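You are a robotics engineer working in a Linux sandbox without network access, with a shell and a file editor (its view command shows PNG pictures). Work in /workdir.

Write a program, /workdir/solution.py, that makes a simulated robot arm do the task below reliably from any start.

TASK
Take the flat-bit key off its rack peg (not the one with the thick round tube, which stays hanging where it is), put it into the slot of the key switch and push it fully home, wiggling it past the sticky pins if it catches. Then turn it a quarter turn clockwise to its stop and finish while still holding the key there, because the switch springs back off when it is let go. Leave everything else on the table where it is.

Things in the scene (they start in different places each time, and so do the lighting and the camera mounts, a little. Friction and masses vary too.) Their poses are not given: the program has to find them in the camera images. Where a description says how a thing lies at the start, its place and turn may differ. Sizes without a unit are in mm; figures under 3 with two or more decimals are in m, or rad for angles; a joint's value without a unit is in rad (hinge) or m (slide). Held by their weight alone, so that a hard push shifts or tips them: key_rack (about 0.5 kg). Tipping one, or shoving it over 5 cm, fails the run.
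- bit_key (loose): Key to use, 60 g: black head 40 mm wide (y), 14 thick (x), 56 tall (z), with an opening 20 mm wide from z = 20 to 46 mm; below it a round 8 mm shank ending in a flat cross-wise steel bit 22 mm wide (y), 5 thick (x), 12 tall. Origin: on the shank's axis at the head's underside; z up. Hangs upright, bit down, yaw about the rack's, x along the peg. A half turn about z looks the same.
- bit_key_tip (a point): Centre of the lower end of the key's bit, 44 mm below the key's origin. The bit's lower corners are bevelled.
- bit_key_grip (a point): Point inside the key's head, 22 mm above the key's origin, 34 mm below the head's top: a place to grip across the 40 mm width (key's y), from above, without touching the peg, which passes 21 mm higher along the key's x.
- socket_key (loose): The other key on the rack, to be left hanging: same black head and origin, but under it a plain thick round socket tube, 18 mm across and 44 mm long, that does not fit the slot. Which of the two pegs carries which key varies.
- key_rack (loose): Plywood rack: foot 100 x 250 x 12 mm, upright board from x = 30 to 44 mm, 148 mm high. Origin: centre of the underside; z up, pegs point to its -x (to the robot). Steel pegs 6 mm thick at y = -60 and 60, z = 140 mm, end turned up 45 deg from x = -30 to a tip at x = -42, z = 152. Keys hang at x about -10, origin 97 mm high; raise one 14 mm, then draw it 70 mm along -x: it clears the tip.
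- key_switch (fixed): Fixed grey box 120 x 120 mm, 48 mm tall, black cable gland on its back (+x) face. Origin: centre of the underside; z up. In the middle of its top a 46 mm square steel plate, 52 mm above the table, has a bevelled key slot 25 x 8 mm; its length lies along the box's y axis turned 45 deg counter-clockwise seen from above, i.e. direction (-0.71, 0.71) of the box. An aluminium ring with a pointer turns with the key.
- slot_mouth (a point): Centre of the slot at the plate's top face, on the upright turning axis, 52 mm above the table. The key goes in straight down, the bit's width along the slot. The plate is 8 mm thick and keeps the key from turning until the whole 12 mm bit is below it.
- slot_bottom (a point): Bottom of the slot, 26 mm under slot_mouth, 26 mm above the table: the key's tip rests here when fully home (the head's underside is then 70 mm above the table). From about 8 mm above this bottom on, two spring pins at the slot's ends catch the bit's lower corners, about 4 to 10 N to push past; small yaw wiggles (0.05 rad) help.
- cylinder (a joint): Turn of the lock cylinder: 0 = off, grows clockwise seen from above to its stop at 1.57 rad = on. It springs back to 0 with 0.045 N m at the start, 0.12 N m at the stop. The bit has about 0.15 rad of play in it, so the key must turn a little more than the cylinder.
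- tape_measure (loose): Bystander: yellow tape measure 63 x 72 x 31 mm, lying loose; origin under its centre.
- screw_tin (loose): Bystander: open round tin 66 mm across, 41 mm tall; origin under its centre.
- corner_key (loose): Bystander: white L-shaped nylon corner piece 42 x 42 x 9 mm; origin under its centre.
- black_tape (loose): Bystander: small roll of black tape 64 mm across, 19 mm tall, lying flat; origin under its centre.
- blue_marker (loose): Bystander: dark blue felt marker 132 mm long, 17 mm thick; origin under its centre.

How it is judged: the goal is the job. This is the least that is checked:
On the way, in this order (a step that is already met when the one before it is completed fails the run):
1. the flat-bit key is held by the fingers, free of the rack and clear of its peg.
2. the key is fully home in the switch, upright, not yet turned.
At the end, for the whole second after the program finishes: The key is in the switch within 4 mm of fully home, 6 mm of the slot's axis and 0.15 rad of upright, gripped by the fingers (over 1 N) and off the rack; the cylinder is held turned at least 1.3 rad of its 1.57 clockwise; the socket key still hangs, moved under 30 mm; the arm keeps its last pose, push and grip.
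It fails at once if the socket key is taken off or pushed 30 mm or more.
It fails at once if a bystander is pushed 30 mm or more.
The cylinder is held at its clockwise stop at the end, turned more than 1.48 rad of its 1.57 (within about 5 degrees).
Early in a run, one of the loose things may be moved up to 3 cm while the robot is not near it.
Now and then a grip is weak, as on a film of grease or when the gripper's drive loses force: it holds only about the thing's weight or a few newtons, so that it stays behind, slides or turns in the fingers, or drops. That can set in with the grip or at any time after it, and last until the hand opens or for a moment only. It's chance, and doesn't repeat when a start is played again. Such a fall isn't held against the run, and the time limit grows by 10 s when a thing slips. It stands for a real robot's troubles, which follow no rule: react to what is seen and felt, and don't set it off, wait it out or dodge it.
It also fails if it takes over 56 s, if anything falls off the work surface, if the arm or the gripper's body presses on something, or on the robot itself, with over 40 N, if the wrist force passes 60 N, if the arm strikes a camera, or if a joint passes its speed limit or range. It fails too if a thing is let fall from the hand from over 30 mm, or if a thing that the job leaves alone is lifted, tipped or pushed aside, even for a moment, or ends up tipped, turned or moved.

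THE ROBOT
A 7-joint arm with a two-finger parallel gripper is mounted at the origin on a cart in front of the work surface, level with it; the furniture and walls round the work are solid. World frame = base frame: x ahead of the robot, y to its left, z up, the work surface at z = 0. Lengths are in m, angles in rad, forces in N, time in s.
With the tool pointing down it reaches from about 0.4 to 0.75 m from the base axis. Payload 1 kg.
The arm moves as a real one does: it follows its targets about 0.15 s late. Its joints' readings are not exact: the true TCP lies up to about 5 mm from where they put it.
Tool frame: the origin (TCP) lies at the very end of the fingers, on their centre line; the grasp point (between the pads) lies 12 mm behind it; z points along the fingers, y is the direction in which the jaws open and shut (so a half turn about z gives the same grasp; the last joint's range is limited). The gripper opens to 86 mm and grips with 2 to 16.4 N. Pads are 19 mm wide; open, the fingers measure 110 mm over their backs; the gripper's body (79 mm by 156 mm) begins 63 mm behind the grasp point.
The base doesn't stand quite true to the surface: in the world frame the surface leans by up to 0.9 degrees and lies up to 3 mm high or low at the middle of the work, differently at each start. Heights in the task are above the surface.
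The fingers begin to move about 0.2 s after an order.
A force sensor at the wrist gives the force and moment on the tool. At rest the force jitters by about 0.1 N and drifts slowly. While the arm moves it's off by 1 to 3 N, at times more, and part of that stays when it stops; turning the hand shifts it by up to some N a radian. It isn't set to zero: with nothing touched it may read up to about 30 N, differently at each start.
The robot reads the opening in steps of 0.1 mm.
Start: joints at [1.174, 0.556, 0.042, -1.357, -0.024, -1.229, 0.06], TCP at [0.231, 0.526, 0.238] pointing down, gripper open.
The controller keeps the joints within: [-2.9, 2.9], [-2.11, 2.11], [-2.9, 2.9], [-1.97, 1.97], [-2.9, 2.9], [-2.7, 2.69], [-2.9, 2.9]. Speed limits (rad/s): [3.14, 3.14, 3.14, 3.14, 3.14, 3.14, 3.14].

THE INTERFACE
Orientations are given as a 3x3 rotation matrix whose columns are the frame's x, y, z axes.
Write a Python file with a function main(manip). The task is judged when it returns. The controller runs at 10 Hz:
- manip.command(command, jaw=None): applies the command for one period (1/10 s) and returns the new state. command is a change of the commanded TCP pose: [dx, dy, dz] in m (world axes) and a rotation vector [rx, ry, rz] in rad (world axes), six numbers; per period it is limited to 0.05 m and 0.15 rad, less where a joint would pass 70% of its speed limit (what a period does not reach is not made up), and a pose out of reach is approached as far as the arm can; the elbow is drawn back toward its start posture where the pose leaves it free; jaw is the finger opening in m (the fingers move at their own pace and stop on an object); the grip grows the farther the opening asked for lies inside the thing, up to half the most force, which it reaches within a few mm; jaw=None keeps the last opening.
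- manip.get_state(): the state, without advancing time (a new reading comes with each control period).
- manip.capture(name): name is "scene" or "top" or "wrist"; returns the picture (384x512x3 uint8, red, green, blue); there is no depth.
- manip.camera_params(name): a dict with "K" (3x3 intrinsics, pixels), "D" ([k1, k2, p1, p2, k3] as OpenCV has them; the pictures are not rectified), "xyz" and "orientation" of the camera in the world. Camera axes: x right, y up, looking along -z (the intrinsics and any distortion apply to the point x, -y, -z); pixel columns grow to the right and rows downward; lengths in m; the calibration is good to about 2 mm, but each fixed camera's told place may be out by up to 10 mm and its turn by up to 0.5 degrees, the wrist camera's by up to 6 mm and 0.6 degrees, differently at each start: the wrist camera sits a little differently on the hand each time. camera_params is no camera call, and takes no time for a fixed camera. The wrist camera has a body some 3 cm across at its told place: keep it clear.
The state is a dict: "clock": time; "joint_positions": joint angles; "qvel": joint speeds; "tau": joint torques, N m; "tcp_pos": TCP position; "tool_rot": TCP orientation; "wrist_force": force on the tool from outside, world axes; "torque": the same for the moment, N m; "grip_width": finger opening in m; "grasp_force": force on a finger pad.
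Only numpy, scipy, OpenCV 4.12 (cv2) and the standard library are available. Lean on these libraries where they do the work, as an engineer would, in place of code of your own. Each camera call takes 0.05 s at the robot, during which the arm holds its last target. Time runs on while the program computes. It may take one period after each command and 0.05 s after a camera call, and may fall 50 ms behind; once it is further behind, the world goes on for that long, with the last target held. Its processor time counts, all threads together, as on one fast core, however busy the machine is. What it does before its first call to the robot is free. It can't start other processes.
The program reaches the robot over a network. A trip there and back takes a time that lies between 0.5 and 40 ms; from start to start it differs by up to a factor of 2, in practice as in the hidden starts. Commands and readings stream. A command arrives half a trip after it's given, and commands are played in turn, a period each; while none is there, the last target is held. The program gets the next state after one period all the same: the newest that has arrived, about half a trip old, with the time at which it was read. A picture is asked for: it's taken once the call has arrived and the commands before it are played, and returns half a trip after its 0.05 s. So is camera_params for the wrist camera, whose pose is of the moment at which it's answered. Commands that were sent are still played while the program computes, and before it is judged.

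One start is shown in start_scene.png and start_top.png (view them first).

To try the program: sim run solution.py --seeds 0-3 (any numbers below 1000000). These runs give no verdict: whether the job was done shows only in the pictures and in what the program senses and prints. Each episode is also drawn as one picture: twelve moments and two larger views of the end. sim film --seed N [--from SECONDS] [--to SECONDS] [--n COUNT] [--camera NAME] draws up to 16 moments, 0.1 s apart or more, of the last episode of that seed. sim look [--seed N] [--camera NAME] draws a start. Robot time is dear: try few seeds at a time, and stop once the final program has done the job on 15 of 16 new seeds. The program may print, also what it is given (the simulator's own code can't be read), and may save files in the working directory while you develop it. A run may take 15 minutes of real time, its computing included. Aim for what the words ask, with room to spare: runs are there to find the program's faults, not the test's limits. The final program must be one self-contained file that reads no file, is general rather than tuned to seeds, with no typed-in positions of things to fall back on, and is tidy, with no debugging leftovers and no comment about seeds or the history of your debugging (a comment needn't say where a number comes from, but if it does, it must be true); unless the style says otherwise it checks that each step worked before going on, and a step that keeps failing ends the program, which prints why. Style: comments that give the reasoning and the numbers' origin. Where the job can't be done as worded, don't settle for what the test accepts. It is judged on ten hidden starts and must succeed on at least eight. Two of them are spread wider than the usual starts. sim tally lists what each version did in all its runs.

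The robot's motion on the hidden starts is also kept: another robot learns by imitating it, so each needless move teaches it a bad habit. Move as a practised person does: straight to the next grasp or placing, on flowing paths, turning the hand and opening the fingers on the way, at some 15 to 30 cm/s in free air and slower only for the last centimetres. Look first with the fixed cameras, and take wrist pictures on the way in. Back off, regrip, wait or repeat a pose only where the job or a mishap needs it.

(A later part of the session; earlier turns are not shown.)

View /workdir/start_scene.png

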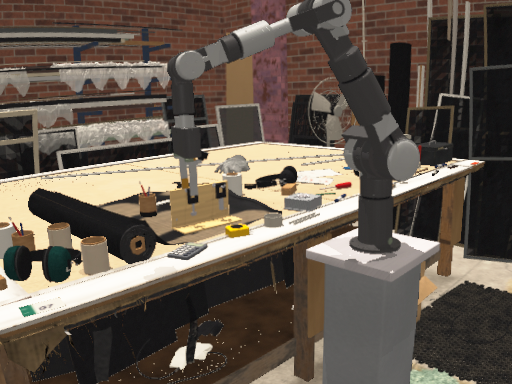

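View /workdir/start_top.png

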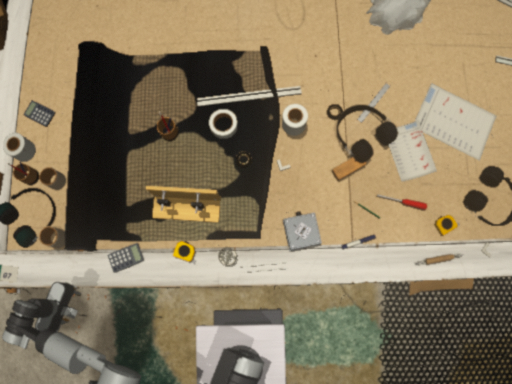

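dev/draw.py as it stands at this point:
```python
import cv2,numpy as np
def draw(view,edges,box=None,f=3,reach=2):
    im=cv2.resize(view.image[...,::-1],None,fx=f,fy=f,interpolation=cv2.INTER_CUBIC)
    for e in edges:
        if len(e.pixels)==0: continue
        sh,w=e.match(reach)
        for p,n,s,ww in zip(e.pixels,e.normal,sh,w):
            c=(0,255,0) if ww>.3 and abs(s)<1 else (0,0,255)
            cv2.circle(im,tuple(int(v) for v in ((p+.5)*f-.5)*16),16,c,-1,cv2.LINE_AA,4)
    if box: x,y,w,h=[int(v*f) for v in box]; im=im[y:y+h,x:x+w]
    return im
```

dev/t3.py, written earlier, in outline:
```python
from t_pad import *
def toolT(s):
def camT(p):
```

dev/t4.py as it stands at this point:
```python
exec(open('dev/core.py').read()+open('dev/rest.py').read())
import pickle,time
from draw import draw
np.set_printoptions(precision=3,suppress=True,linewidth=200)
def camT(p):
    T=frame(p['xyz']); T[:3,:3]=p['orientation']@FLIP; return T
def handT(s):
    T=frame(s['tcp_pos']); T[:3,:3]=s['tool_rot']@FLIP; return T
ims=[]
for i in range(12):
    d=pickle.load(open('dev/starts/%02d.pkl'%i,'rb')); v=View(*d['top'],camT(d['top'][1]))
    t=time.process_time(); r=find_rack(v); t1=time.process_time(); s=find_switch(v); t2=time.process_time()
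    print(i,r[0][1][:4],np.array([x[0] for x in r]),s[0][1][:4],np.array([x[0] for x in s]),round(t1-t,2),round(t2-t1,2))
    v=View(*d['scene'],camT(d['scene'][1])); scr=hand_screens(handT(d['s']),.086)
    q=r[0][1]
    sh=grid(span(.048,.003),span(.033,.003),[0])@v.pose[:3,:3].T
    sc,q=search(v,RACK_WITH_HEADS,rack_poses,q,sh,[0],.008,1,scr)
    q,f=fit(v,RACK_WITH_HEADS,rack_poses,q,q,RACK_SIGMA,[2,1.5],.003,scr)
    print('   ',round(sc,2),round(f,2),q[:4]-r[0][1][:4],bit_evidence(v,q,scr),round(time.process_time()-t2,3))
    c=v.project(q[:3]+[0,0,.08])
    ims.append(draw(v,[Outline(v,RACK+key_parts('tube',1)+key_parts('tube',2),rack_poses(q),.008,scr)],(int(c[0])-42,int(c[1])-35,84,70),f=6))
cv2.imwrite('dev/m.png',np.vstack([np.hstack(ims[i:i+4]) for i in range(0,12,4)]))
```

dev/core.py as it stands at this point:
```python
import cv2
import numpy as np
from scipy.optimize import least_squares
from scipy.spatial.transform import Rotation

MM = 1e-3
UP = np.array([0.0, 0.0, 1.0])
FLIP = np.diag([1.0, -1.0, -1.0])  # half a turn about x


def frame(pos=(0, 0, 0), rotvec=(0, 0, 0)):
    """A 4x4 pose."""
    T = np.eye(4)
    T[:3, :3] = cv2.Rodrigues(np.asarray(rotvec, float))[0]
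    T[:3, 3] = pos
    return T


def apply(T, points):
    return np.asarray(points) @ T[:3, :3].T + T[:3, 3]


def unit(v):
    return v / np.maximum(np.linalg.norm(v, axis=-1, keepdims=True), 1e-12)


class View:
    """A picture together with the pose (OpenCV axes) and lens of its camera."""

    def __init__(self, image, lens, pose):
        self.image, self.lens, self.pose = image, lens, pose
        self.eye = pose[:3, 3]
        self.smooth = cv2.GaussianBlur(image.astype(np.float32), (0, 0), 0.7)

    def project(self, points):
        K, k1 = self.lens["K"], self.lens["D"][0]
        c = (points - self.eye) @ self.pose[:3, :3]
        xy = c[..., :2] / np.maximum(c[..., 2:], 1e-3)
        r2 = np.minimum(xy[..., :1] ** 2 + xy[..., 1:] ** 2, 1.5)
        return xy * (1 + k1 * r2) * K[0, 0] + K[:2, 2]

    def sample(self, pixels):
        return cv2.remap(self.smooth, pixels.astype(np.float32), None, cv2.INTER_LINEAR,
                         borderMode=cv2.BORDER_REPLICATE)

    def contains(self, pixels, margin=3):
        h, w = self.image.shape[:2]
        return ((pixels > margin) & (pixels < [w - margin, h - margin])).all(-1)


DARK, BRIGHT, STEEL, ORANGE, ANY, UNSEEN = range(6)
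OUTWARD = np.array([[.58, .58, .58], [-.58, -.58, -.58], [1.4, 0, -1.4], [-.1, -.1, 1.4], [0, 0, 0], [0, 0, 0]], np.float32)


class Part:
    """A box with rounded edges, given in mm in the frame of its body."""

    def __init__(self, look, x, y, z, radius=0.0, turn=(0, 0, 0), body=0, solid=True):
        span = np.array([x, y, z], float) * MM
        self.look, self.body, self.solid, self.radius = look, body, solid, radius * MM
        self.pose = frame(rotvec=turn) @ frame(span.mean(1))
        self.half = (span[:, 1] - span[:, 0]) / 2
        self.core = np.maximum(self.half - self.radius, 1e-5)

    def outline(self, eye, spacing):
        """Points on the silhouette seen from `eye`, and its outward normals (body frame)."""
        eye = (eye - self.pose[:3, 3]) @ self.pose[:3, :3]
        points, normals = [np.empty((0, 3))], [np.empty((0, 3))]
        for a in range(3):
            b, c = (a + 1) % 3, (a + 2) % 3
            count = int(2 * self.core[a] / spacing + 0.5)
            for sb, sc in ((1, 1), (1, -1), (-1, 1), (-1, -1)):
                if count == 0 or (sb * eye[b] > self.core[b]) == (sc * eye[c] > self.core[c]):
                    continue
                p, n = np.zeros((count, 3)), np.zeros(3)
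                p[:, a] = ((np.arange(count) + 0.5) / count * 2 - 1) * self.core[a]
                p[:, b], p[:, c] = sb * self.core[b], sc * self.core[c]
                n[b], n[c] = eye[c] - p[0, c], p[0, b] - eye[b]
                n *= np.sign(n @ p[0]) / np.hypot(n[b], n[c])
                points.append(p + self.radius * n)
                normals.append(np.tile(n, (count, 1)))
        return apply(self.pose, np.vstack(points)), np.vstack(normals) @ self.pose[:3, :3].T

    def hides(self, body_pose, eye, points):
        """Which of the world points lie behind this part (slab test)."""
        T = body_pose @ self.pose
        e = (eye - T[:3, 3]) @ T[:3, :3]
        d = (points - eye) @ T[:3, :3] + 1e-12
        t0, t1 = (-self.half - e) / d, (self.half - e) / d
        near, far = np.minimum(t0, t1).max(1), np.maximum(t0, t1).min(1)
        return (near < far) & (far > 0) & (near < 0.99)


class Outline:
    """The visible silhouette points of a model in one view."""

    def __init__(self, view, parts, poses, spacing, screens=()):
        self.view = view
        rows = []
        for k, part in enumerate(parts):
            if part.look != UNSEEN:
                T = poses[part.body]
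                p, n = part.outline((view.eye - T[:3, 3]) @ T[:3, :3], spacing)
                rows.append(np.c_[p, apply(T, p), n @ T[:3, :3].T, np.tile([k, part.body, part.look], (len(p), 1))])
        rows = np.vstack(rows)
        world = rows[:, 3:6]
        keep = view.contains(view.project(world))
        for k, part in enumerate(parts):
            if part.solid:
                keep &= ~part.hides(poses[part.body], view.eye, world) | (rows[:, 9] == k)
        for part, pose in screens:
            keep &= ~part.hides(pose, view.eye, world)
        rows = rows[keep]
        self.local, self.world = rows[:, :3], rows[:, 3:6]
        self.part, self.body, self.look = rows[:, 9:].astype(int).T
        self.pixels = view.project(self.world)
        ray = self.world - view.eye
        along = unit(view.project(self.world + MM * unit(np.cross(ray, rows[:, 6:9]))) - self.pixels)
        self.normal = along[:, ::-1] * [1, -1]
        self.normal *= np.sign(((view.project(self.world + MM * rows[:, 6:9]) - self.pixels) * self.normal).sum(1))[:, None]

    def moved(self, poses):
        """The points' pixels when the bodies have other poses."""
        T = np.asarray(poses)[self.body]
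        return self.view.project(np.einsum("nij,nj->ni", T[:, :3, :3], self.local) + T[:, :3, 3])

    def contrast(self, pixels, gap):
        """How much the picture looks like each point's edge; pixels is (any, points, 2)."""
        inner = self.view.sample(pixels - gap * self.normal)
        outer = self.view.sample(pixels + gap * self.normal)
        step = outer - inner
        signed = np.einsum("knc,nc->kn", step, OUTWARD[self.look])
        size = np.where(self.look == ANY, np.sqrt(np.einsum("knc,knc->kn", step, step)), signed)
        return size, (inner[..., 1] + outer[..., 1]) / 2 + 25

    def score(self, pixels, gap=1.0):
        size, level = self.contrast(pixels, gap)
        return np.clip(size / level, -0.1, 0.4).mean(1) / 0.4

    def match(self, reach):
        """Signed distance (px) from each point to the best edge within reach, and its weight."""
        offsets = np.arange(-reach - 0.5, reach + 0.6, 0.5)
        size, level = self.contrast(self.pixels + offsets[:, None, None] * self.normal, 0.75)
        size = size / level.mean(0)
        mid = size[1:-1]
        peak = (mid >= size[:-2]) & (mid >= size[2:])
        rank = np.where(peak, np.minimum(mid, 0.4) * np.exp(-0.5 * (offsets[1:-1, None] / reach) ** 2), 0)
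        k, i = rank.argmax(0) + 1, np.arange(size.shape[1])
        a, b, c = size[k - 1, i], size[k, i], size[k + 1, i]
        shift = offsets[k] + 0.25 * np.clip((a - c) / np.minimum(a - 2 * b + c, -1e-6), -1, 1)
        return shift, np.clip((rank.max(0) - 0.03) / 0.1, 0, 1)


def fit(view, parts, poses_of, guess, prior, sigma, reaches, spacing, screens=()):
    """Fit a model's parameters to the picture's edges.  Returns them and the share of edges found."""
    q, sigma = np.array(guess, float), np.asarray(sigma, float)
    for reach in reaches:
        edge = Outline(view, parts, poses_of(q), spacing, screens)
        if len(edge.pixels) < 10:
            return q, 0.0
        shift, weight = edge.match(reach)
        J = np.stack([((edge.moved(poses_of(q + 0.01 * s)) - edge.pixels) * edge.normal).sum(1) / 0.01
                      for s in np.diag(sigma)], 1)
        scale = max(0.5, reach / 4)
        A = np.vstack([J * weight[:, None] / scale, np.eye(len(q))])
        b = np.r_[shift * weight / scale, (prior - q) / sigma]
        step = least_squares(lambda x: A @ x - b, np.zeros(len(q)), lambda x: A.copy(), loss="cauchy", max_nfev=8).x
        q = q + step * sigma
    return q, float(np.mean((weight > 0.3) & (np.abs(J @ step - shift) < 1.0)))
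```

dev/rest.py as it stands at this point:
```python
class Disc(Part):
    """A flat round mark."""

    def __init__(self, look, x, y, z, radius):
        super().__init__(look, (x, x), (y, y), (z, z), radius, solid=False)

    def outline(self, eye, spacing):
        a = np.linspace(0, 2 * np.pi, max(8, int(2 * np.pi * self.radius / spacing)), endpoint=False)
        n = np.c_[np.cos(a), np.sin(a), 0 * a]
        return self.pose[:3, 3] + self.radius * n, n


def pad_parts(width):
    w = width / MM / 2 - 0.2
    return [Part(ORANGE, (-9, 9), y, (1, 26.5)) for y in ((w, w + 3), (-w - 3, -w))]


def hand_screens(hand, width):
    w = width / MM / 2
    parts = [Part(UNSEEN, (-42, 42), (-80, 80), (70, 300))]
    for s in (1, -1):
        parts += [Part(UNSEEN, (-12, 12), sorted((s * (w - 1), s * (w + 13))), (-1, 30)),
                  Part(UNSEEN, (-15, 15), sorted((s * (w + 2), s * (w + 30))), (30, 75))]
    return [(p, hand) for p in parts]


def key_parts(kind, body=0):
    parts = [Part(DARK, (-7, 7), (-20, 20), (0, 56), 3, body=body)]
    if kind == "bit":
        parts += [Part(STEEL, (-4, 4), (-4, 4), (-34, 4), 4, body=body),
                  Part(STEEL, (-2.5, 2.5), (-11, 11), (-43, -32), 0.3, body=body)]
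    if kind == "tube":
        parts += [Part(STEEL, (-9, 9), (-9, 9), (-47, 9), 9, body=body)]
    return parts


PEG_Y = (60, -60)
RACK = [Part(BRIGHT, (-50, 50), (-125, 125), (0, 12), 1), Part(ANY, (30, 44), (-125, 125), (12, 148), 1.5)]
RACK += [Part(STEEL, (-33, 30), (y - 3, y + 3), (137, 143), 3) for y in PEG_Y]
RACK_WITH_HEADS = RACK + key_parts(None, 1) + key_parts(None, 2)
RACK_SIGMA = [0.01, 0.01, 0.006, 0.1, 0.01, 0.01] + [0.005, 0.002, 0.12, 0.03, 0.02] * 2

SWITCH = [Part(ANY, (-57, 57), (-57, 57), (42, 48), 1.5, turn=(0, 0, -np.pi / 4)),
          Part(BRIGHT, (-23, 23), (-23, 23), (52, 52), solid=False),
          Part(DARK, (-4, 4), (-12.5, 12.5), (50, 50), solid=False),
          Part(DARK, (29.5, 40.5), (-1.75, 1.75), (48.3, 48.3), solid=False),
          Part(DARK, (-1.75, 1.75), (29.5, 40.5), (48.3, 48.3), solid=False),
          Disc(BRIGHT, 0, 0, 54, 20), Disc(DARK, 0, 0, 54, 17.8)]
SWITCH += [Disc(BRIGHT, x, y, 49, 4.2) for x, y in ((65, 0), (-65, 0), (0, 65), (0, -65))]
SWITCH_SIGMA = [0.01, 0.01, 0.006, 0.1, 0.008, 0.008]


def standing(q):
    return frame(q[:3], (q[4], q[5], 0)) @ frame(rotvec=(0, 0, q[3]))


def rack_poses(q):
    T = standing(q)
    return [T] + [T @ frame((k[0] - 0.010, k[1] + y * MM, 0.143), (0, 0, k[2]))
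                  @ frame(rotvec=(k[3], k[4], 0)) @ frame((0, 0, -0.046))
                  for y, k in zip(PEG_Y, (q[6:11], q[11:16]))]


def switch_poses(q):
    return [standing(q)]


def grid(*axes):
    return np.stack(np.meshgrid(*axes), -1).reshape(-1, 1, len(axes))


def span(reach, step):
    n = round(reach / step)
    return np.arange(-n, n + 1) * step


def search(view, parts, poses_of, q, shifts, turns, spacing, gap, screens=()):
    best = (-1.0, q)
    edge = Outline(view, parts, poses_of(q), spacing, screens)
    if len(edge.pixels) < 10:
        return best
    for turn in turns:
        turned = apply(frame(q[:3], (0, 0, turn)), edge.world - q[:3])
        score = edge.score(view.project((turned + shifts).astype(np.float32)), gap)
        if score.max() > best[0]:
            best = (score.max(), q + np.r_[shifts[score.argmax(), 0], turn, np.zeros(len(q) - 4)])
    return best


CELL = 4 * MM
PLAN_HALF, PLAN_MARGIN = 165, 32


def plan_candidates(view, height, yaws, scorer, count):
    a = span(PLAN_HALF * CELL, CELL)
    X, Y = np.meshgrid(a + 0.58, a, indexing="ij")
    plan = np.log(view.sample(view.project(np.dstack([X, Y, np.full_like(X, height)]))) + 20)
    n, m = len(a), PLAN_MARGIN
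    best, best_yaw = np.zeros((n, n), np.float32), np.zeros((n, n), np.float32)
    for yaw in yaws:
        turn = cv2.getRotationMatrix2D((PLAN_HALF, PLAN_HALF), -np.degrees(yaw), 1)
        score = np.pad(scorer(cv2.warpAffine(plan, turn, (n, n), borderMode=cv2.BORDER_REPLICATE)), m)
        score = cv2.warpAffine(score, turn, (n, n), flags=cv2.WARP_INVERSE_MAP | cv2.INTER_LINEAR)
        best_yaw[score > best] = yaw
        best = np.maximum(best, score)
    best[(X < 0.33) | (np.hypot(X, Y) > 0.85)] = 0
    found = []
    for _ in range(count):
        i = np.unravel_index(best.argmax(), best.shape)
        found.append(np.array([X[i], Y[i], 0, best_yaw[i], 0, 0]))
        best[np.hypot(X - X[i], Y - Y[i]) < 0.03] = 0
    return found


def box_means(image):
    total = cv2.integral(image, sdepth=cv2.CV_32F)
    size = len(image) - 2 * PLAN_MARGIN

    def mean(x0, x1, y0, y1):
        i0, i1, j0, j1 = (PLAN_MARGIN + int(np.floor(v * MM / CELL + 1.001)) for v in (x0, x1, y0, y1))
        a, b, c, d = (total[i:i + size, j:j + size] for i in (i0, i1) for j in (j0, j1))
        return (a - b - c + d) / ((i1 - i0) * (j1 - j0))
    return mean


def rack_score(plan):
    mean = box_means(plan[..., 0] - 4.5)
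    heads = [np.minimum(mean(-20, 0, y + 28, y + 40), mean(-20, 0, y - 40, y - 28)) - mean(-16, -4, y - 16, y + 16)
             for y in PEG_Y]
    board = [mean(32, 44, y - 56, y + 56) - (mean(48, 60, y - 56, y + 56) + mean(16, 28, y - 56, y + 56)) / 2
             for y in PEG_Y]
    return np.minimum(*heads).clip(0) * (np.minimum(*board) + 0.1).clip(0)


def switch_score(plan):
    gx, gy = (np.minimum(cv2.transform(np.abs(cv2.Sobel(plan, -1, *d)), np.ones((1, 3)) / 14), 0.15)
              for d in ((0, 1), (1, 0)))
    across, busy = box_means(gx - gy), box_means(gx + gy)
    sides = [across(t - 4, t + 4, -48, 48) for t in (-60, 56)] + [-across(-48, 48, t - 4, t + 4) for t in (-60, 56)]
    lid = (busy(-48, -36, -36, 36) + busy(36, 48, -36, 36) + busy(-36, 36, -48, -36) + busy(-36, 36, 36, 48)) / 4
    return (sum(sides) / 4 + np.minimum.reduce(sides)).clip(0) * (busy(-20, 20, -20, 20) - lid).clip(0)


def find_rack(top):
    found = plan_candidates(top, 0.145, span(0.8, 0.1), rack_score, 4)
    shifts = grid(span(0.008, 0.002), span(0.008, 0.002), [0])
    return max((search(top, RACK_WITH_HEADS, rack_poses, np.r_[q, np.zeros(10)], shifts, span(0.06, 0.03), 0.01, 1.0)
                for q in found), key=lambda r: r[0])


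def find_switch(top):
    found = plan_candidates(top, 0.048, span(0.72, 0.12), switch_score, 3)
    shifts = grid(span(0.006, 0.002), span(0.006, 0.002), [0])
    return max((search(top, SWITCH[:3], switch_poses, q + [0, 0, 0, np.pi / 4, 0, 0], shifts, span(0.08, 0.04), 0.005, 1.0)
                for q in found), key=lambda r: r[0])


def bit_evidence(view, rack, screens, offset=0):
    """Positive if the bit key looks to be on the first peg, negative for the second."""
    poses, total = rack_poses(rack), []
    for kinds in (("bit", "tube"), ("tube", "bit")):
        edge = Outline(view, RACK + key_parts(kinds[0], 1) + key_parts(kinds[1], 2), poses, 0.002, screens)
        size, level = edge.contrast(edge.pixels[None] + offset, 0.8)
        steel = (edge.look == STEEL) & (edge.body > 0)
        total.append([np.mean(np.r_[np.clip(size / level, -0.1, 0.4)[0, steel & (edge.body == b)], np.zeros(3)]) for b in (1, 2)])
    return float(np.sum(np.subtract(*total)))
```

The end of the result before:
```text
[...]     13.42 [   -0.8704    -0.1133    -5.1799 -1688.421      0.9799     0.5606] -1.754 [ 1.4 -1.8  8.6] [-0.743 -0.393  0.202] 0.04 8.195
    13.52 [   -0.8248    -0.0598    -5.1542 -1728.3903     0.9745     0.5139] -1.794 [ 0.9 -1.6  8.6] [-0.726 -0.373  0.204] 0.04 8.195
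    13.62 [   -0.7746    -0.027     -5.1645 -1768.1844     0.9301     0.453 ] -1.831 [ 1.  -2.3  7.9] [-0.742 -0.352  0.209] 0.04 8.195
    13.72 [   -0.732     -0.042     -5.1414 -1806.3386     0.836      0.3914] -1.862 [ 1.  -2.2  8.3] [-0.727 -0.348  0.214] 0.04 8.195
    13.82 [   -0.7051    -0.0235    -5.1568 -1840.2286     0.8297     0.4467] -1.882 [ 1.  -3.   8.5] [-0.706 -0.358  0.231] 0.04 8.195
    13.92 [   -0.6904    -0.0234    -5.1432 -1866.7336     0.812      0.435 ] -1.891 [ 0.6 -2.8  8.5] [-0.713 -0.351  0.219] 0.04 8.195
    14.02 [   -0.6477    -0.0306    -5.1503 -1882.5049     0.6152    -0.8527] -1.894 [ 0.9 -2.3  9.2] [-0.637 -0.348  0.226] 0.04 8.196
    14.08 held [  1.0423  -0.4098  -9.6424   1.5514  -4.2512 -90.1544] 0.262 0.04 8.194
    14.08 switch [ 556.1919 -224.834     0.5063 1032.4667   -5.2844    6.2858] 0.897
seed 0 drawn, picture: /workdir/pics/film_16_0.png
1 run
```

```bash
cd /workdir; cat > dev/show.py <<'E'
import sys; sys.path.insert(0,'dev')
from collections import deque
exec(open('dev/core.py').read()+open('dev/rest.py').read())
import pickle
from draw import draw
np.set_printoptions(precision=2,suppress=True,linewidth=200)
def shots(name):
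    L=pickle.load(open('dev/runs/%s.pkl'%name,'rb')); out=[];st=None
    lens=[e[2] for e in L if e[0]=='par' and e[1]=='wrist'][0]
    for e in L:
        if e[0]=='img' and e[1]=='wrist': img=e[2]
        if e[0] in('cmd','state'): st=e[-1]
        if e[0]=='note':
            if 'view' in e[1]: out.append(dict(e[1],v=View(img,lens,e[1]['view']),t=st['clock']))
            elif out and 'ref' not in e[1]: out[-1].update(e[1])
    return out
if __name__=='__main__':
    ims=[]
    for s in shots(sys.argv[1]):
        v=s['v']; scr=hand_screens(s['hand'],s['width']); E=[]
        if 'rack' in s: E.append(Outline(v,RACK_WITH_HEADS,rack_poses(s['rack']),.004,scr))
        if 'held' in s:
            K=s['hand']@standing(s['held']); E.append(Outline(v,key_parts('bit'),[K],.002,scr)); scr+=[(p,K) for p in key_parts('bit')]
        if 'switch' in s: E.append(Outline(v,SWITCH,switch_poses(s['switch']),.003,scr))
        im=draw(v,E,(110,90,280,250),f=2.5 if 0 else 3); cv2.putText(im,'%.1f'%s['t'],(5,25),0,1,(255,255,0),2); ims.append(cv2.resize(im,None,fx=.8,fy=.8,interpolation=cv2.INTER_AREA))
    if len(sys.argv)>2: ims=ims[int(sys.argv[2]):int(sys.argv[3])]
    while len(ims)%3: ims.append(ims[0]*0)
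    cv2.imwrite('dev/m.png',np.vstack([np.hstack(ims[i:i+3]) for i in range(0,len(ims),3)]))
E
python3 dev/show.py a_0
```

View /workdir/dev/m.png

View /workdir/pics/film_16_0.png

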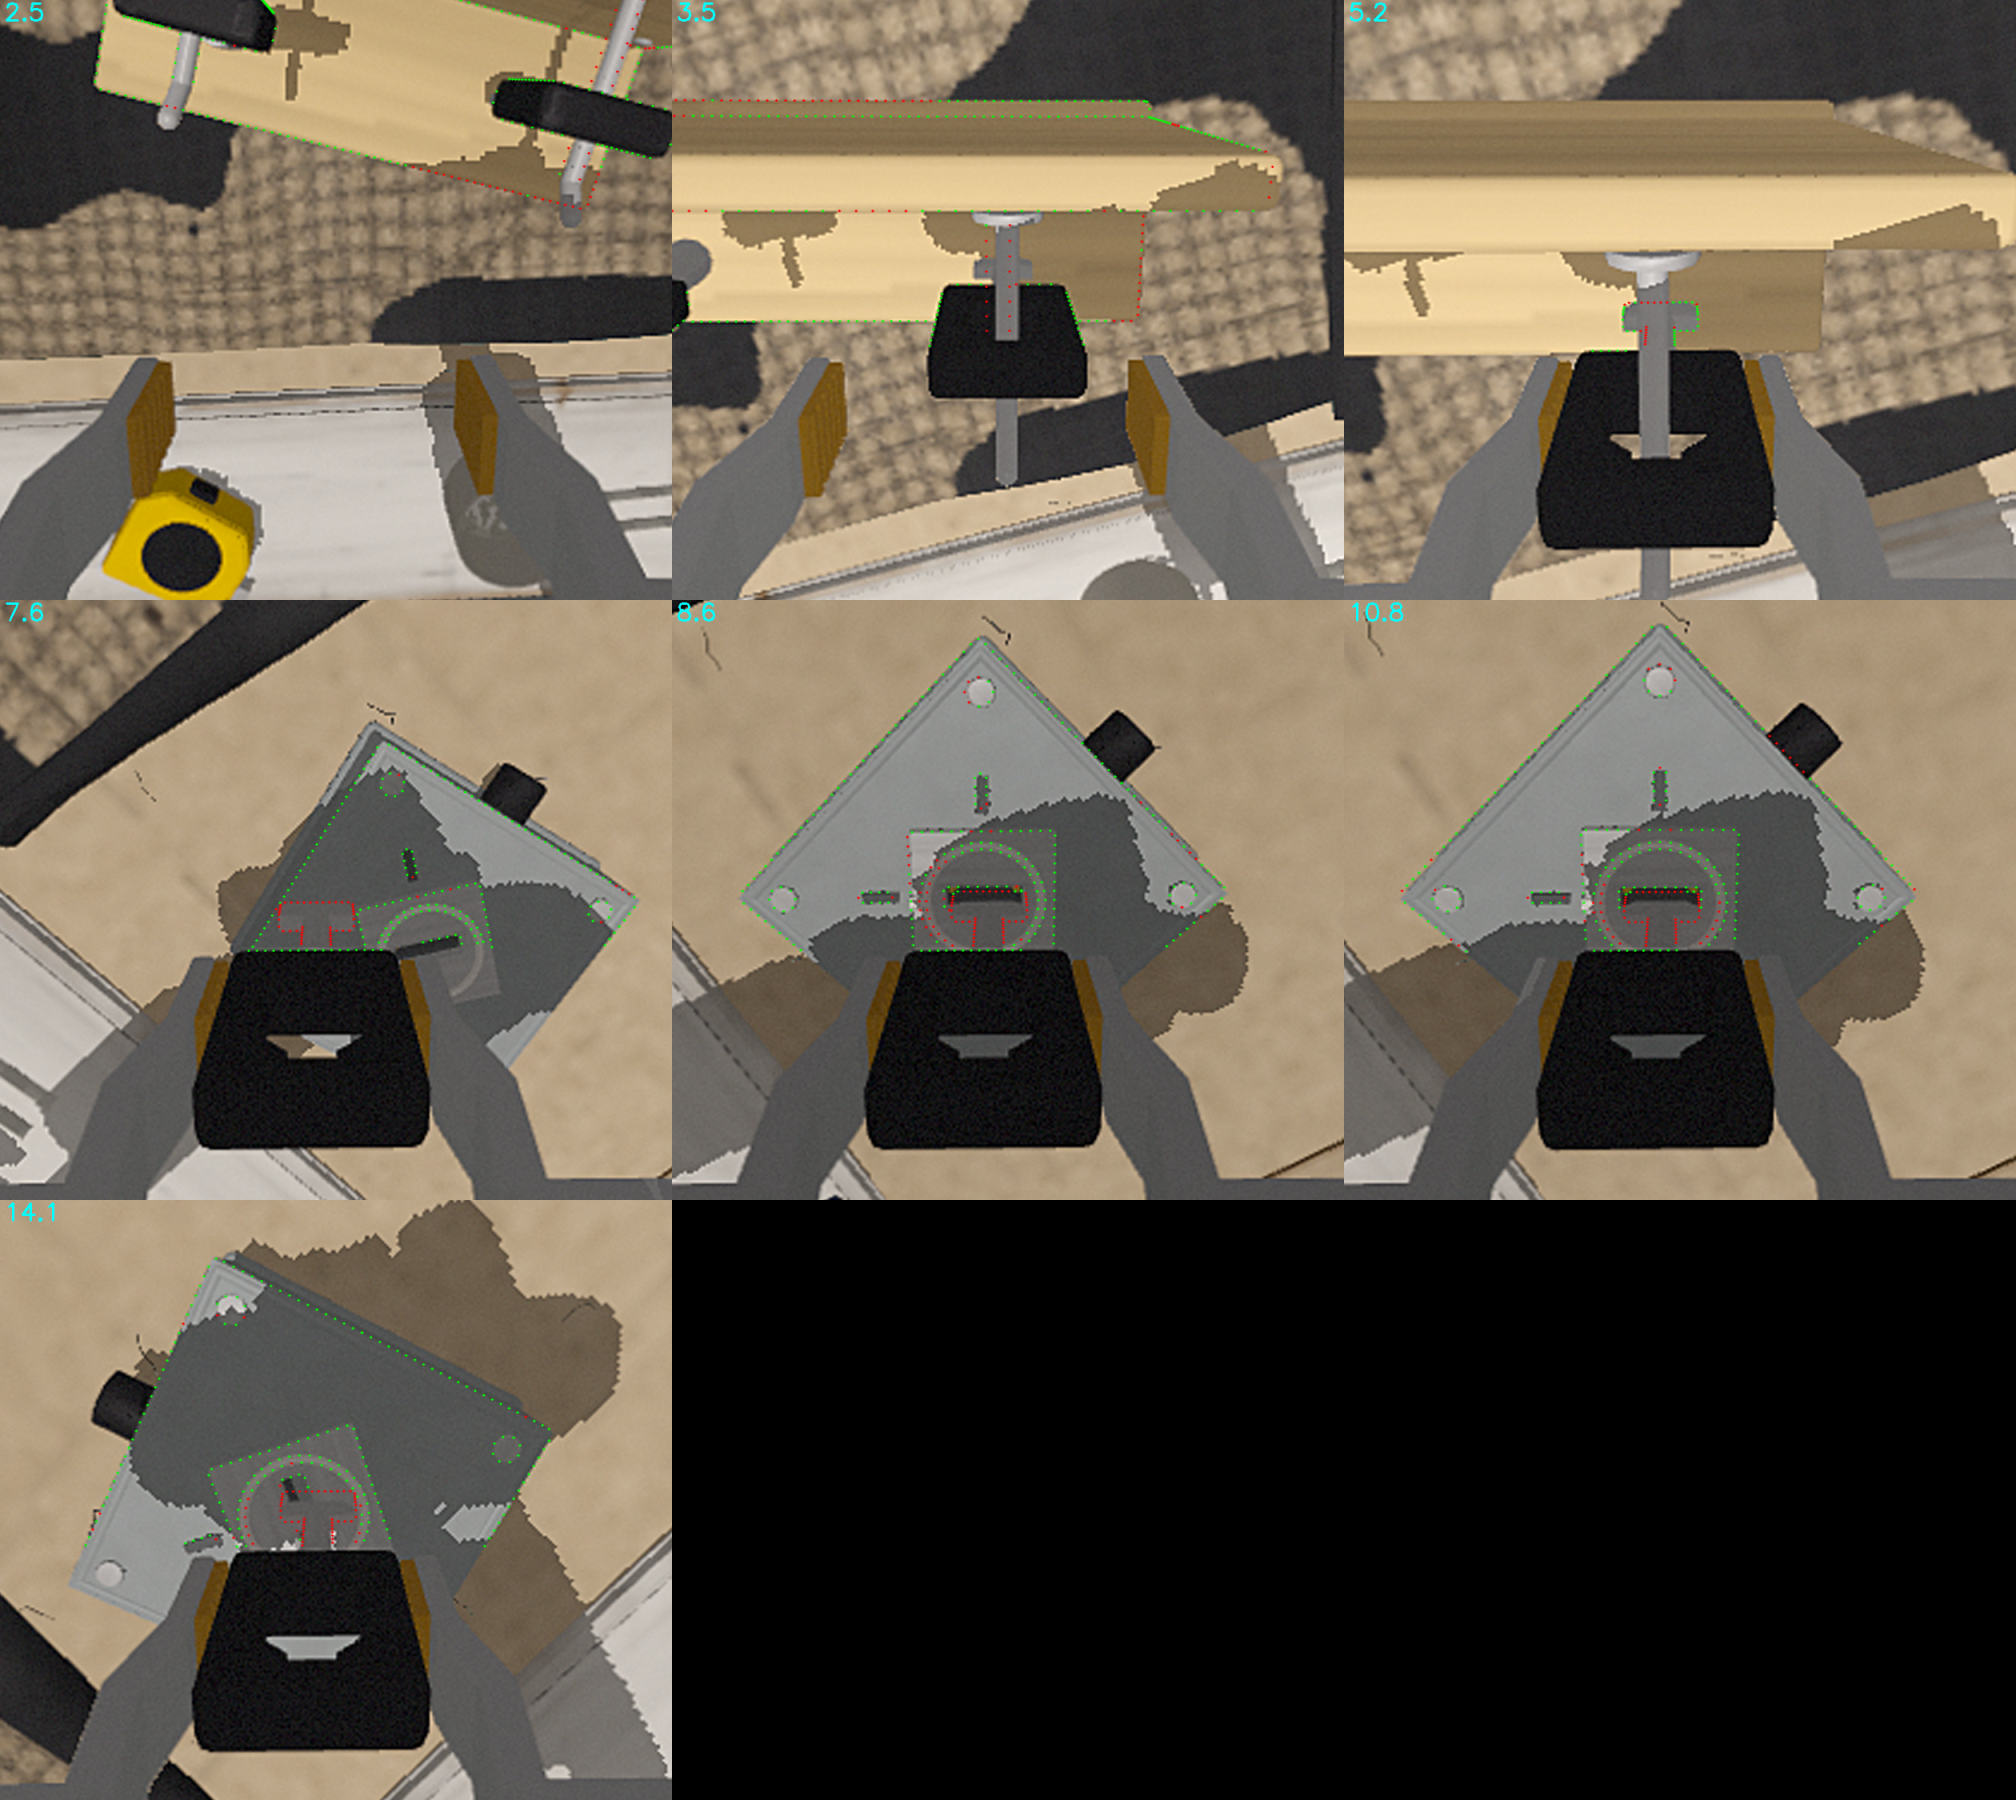

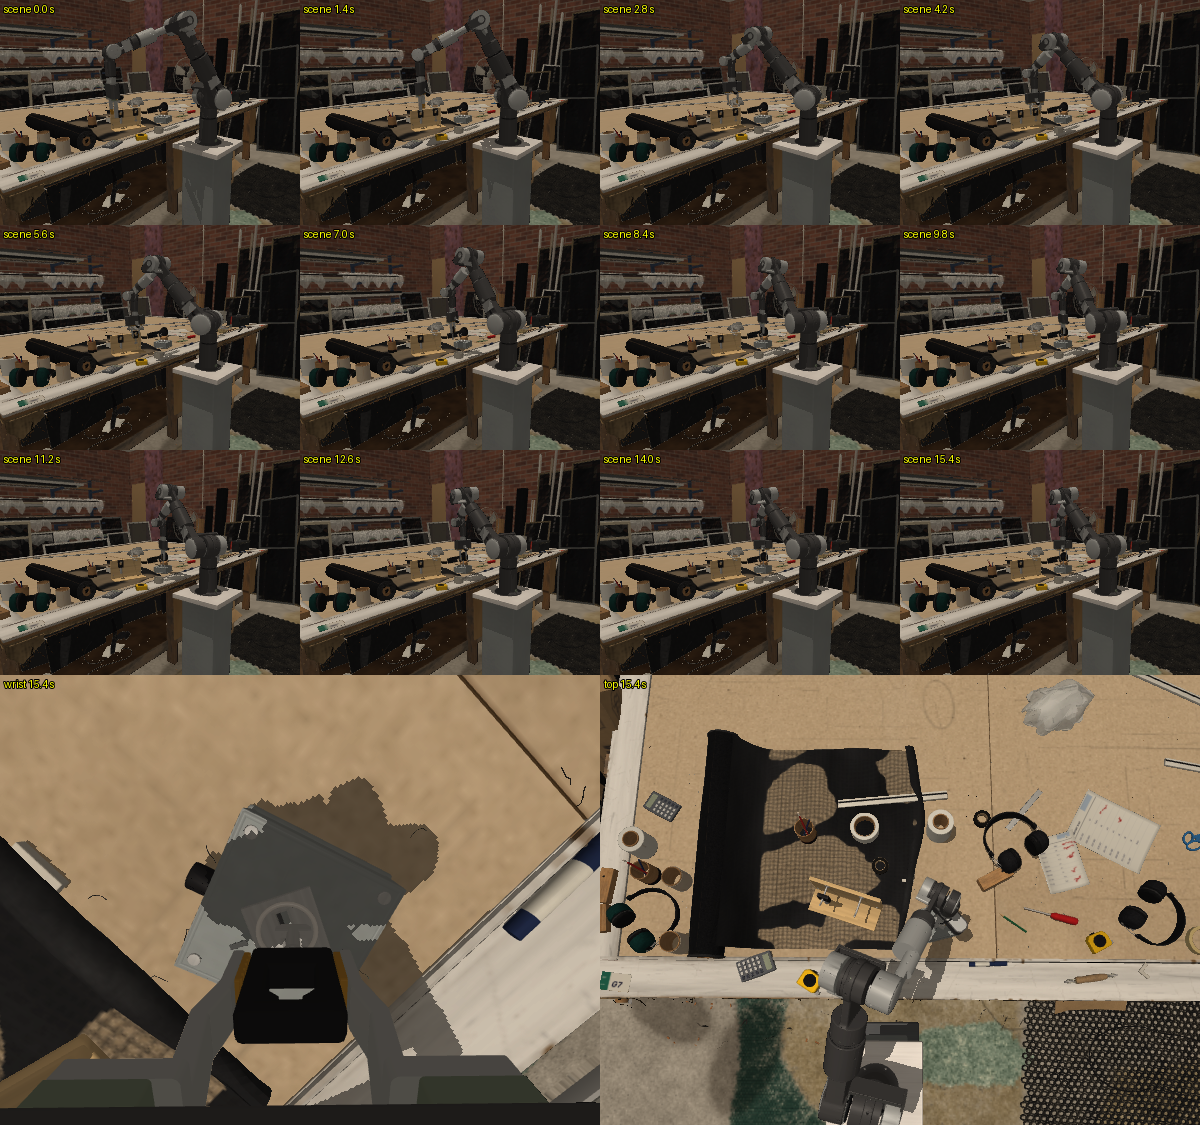

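```bash
cd /workdir; python3 - <<'E'
s=open('dev/core.py').read()
a=s.index("        scale = max(0.5, reach / 4)"); b=s.index("        q = q + step * sigma")
s=s[:a]+'''        scale, step = max(0.5, reach / 4), np.zeros(len(q))
        for _ in range(5):
            w = 0.25 * weight / (scale ** 2 + (J @ step - shift) ** 2)
            step = np.linalg.solve(J.T * w @ J + np.eye(len(q)), J.T * w @ shift + (prior - q) / sigma)
'''+s[b:]
s=s.replace("from scipy.optimize import least_squares\n","")
open('dev/core.py','w').write(s)
s=open('dev/rest.py').read()
s=s.replace("(-80, 80), (70, 300)","(-80, 80), (110, 300)").replace("s * (w - 1), s * (w + 13))), (-1, 30)","s * (w + 0.5), s * (w + 13))), (-1, 30)").replace("s * (w + 2), s * (w + 30))), (30, 75)","s * (w + 3), s * (w + 35))), (30, 110)")
open('dev/rest.py','w').write(s)
E
cat > dev/t5.py <<'E'
from show import *
import t3
S=shots('a_0')
views=[]
for k in (0,1):
    d,Mc=t3.load(k); sw=d['sw']
    for i in (11,12,13,14,15):
        p=d['pics'][i]; cam=t3.camT(p[1]); H=cam@np.linalg.inv(t3.M)@np.diag([1,-1,-1,1.])
        v=View(p[0],p[1],cam@np.linalg.inv(t3.M)@Mc); scr=hand_screens(H,.04)
        q=np.r_[sw[1],sw[2],0,sw[3]+np.pi/4,0,0]
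        _,q=search(v,SWITCH,switch_poses,q,grid(span(.033,.003),span(.033,.003),[0]),span(.06,.06),.008,2.,scr)
        q,f=fit(v,SWITCH,switch_poses,q,q,SWITCH_SIGMA,(4,2.5,1.5,1.5),.003,scr); print(k,i,q*1e3,round(f,2)); views.append((v,q,scr))
for s in S[3:]:
    v=s['v'];scr=hand_screens(s['hand'],.04)+[(p,s['hand']@standing(S[2]['held'])) for p in key_parts('bit')]
    q=S[3]['switch']*[1,1,1,1,0,0];q,f=fit(v,SWITCH,switch_poses,q,q,SWITCH_SIGMA,(4,2.5,1.5,1.5),.003,scr); print(q*1e3,round(f,2)); views.append((v,q,scr))
R={}
for v,q,scr in views:
    e=Outline(v,SWITCH,switch_poses(q),.002,scr); sh,w=e.match(2)
    print(np.array([np.median(sh[(e.part==k)&(w>.5)]) if ((e.part==k)&(w>.5)).any() else np.nan for k in range(len(SWITCH))]))
for s in S[2:]:
    po=lambda q:[s['hand']@standing(q)]; h=np.array([0,0,-.012,0,0,0]); scr=hand_screens(s['hand'],.04)
    for kind in ('bit',None):
        q,f=fit(s['v'],key_parts(kind),po,h,h,[0.003, 0.001, 0.005, 0.02, 0.02, 0.05],(8,4,2,1.5),.002,scr); print(kind,q*1e3,round(f,2),apply(standing(q),(0,0,-.044))*1e3)
s=S[2];po=lambda q:[s['hand']@standing(q)]; scr=hand_screens(s['hand'],.04)
q,f=fit(s['v'],key_parts('bit'),po,h,h,[0.003, 0.001, 0.005, 0.02, 0.02, 0.05],(8,4,2,1.5),.002,scr)
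a=draw(s['v'],[Outline(s['v'],key_parts('bit'),po(q),.001,scr)],(170,190,150,150),f=6)
v,q,scr=views[8]
b=draw(v,[Outline(v,SWITCH,switch_poses(q),.002,scr)],(170,100,180,180),f=5)
cv2.imwrite('dev/m.png',np.hstack([a,b]))
E
python3 dev/t5.py
```

View /workdir/dev/m.png

```text
0 11 [ 556.49 -224.36   -0.49 1027.77   -2.61    2.85] 0.86
0 12 [ 556.73 -225.12    2.03 1030.29    0.68    2.02] 0.85
0 13 [ 556.52 -225.09    0.36 1029.85   -4.52    2.77] 0.85
0 14 [ 556.54 -225.02   -0.19 1030.29   -3.9     3.38] 0.85
0 15 [ 556.5  -224.75    1.76 1031.68    3.11    1.8 ] 0.84
1 11 [ 453.63 -351.     -5.82  897.56   -4.97  -11.93] 0.88
1 12 [ 453.41 -351.15   -3.13  897.87   -2.56   -7.78] 0.84
1 13 [ 453.   -350.75   -2.05  893.58   -3.08   -2.13] 0.85
1 14 [ 453.04 -350.75   -2.34  894.86   -3.3    -3.81] 0.84
1 15 [ 452.01 -350.98   -2.97  895.92   -1.68   -2.57] 0.93
[ 555.57 -223.85   -0.6  1022.72   -4.61   -2.78] 0.93
[ 556.89 -223.28    1.8  1032.37    2.67   -2.92] 0.8
[ 557.03 -223.49    2.   1034.06    3.18   -8.03] 0.81
[ 556.38 -224.46    0.96 1031.42    2.58    2.29] 0.91
[ 0.06 -0.05 -0.51  0.24  0.38 -0.25 -0.68 -0.71  0.09 -0.2  -0.26]
[ 0.08 -0.17 -0.54  0.13 -0.06 -0.32 -0.62 -0.48  0.35 -0.44 -0.21]
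[ 0.06 -0.06 -0.04  0.2   0.36 -0.35 -0.84 -0.93 -0.28 -0.37 -0.49]
[ 0.07 -0.08  0.11  0.03  0.47 -0.17 -0.91 -0.51 -0.21 -0.46 -0.54]
[ 0.16 -0.13  0.03  0.2   0.03 -0.43 -0.86 -0.63  0.07 -0.01 -0.5 ]
[-0.06  0.01  0.01 -0.    0.33 -0.23 -0.37 -0.35 -0.49 -0.39 -0.25]
[-0.06 -0.14  0.19 -0.11  0.09 -0.52 -0.37 -0.25 -0.38 -0.1  -0.19]
[ 0.05 -0.23  0.18 -0.07  0.11 -0.86 -0.51 -0.16 -0.21 -0.08 -0.05]
[ 0.07 -0.22  0.13 -0.04  0.08 -0.92 -0.56 -0.14 -0.37 -0.17 -0.06]
[ 0.03 -0.22  0.    0.   -0.05 -0.91 -0.41 -0.16 -0.14 -0.01 -0.29]
[-0.03  0.06  0.1  -0.     nan  0.1  -0.51 -0.3    nan   nan -0.16]
[ 0.12 -0.02  0.02  0.03  0.19 -0.24 -0.96 -0.75   nan -0.44 -0.45]
[ 0.19  0.01 -0.07 -0.14  0.2  -0.39 -1.02 -0.69   nan -0.26 -0.4 ]
[-0.05  0.12 -0.01  0.73   nan -0.06 -0.73 -0.64  0.07   nan -0.5 ]
bit [ 0.92  0.01 -9.33  0.71  1.24  0.57] 0.87 [  0.9    0.06 -53.33]
None [ 0.82  0.04 -9.23  0.06  2.12  4.61] 0.97 [  0.62   0.13 -53.23]
bit [ 0.87  0.03 -9.2  -0.18  1.35  4.65] 0.67 [  0.67   0.09 -53.2 ]
None [ 0.87  0.03 -9.2  -0.19  1.34  4.68] 1.0 [  0.66   0.09 -53.2 ]
bit [ 0.86  0.06 -9.27 -0.23  1.64  4.18] 0.67 [  0.68   0.13 -53.26]
None [ 0.86  0.06 -9.26 -0.21  1.73  4.18] 1.0 [  0.68   0.13 -53.26]
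bit [ 0.91  0.06 -9.15 -0.86  2.34  3.27] 0.67 [  0.76   0.16 -53.15]
None [ 0.91  0.06 -9.15 -0.77  2.25  3.35] 1.0 [  0.76   0.16 -53.15]
bit [ 0.99 -0.02 -8.74  0.93 -0.14  0.86] 0.67 [  0.95  -0.03 -52.74]
None [ 0.99 -0.02 -8.73  0.83 -0.17  1.04] 1.0 [  0.94  -0.03 -52.73]
```

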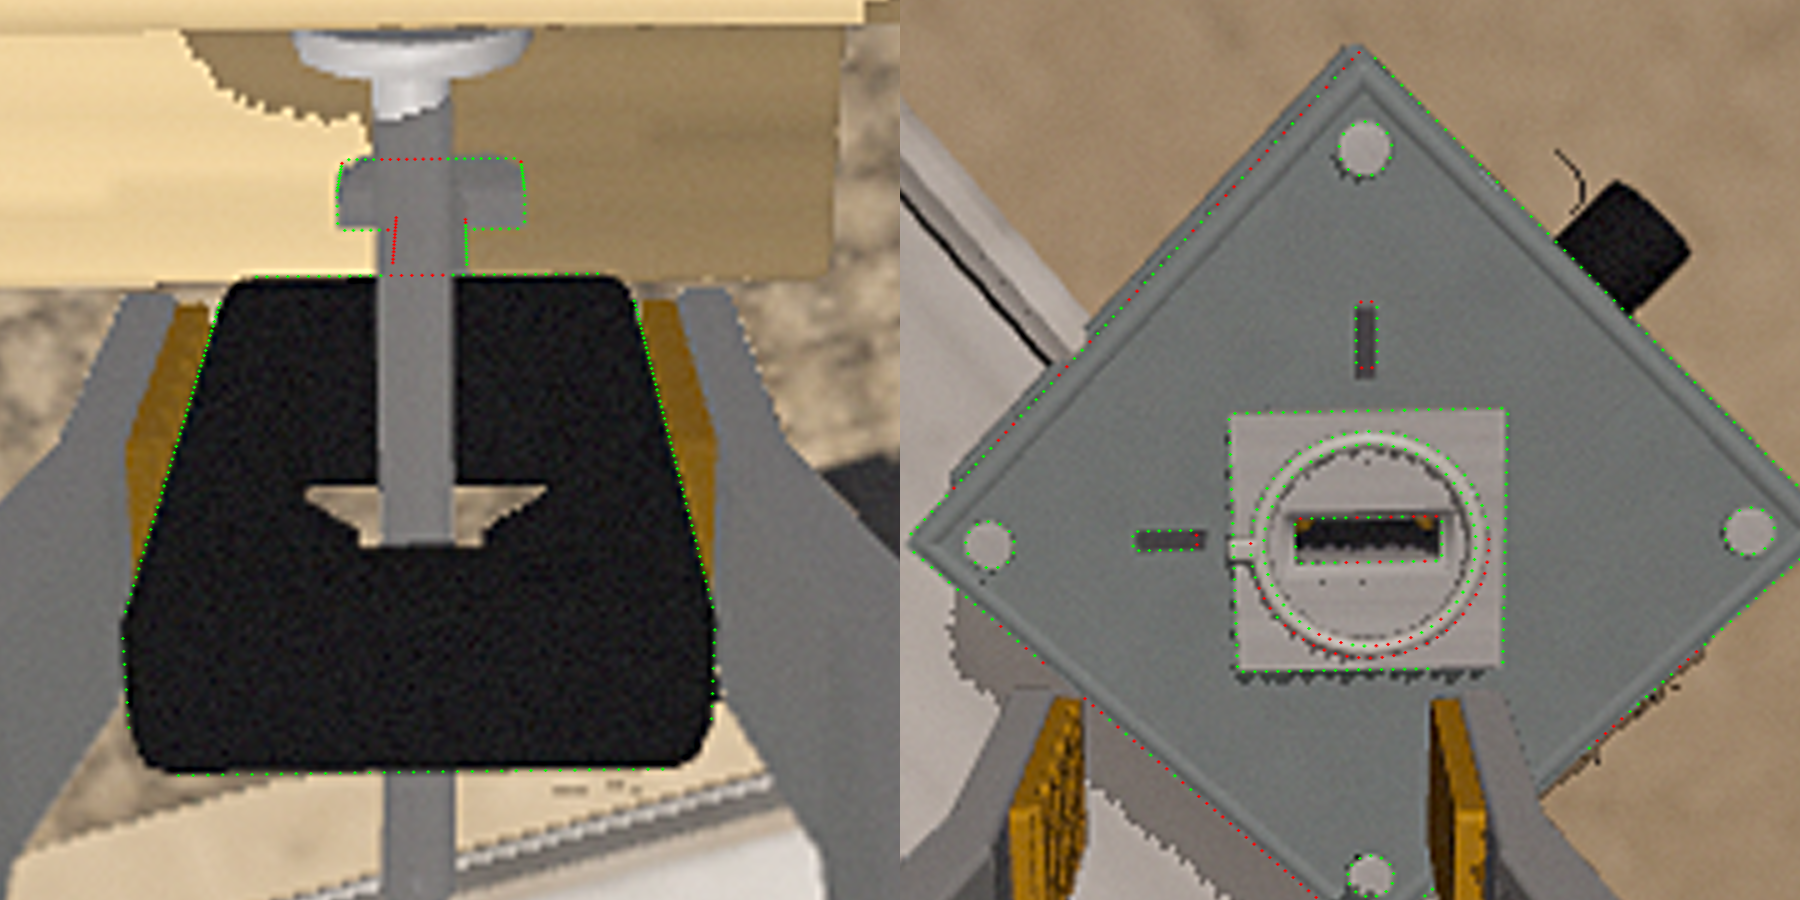

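```bash
cd /workdir; cat >> dev/t5.py <<'E'
print('---')
def mk(g):
    P=[Part(BRIGHT, (-23, 23), (-23, 23), (52, 52), solid=False),
          Part(DARK, (-4, 4), (-12.5, 12.5), (g[0], g[0]), solid=False),
          Part(DARK, (g[1], g[2]), (-1.8, 1.8), (48.3, 48.3), solid=False),
          Part(DARK, (-1.8, 1.8), (g[1], g[2]), (48.3, 48.3), solid=False),
          Disc(BRIGHT, 0, 0, g[3], g[4]), Disc(DARK, 0, 0, g[3], g[5])]
    return P+[Disc(BRIGHT, x*g[6], y*g[6], g[7], g[8]) for x, y in ((1, 0), (-1, 0), (0, 1), (0, -1))]
def cost(g,pr=0):
    P=mk(g);r=[]
    for v,q,scr in views:
        q,f=fit(v,P,switch_poses,q,q*[1,1,1,1,0,0],SWITCH_SIGMA,(2,1.5),.002,scr)
        s,w=Outline(v,P,switch_poses(q),.002,scr).match(1.5); r.append(np.sum(w*np.minimum(s**2,1))/w.sum())
        if pr: print(q*1e3,round(f,2))
    return np.mean(r)
g=np.array([50,28.5,39.5,53.5,19.5,17.1,65,49,3.9])
for it in range(2):
  for k,d in enumerate([1.5,.6,.6,1.5,.3,.3,.4,1.5,.2]):
    e=np.eye(9)[k]*d; a,b,c=cost(g-e),cost(g),cost(g+e)
    g=g+e*np.clip(.5*(a-c)/max(a-2*b+c,1e-6),-1,1)
  print(g,cost(g))
cost(g,1)
E
python3 dev/t5.py | sed -n '/---/,$p'
```

```text
---
[50.7  27.9  39.75 53.07 19.61 17.17 65.4  49.6   3.95] 0.10710414591445748
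[50.35 27.71 39.96 53.22 19.69 17.25 65.48 49.73  3.97] 0.10057319218031355
[ 556.71 -223.76   -0.28 1027.38    3.08   -0.  ] 0.89
[ 556.86 -225.02    1.53 1030.83    2.4    -0.53] 0.9
[ 556.74 -224.59    0.61 1031.19    0.88    0.98] 0.91
[ 556.69 -224.61   -0.14 1031.2     0.81    1.77] 0.9
[ 556.21 -224.61    0.54 1032.46    3.1     1.18] 0.96
[ 452.86 -350.23   -3.79  894.99   -1.76    0.06] 0.95
[ 452.84 -350.94   -3.15  896.14   -0.87   -0.19] 0.94
[ 452.66 -350.91   -3.72  896.21   -1.14   -1.14] 0.96
[ 452.67 -350.87   -3.99  896.5    -0.29   -1.88] 0.97
[ 451.85 -350.83   -4.05  896.31   -3.66   -0.99] 0.98
[ 555.56 -223.46   -0.62 1025.13   -0.34    0.42] 0.95
[ 556.55 -223.97   -0.05 1031.61    0.85    2.43] 0.93
[ 556.47 -224.41   -0.2  1030.59    0.98    2.16] 0.93
[ 556.4  -224.4    -0.21 1032.68    3.25    0.81] 0.95
```

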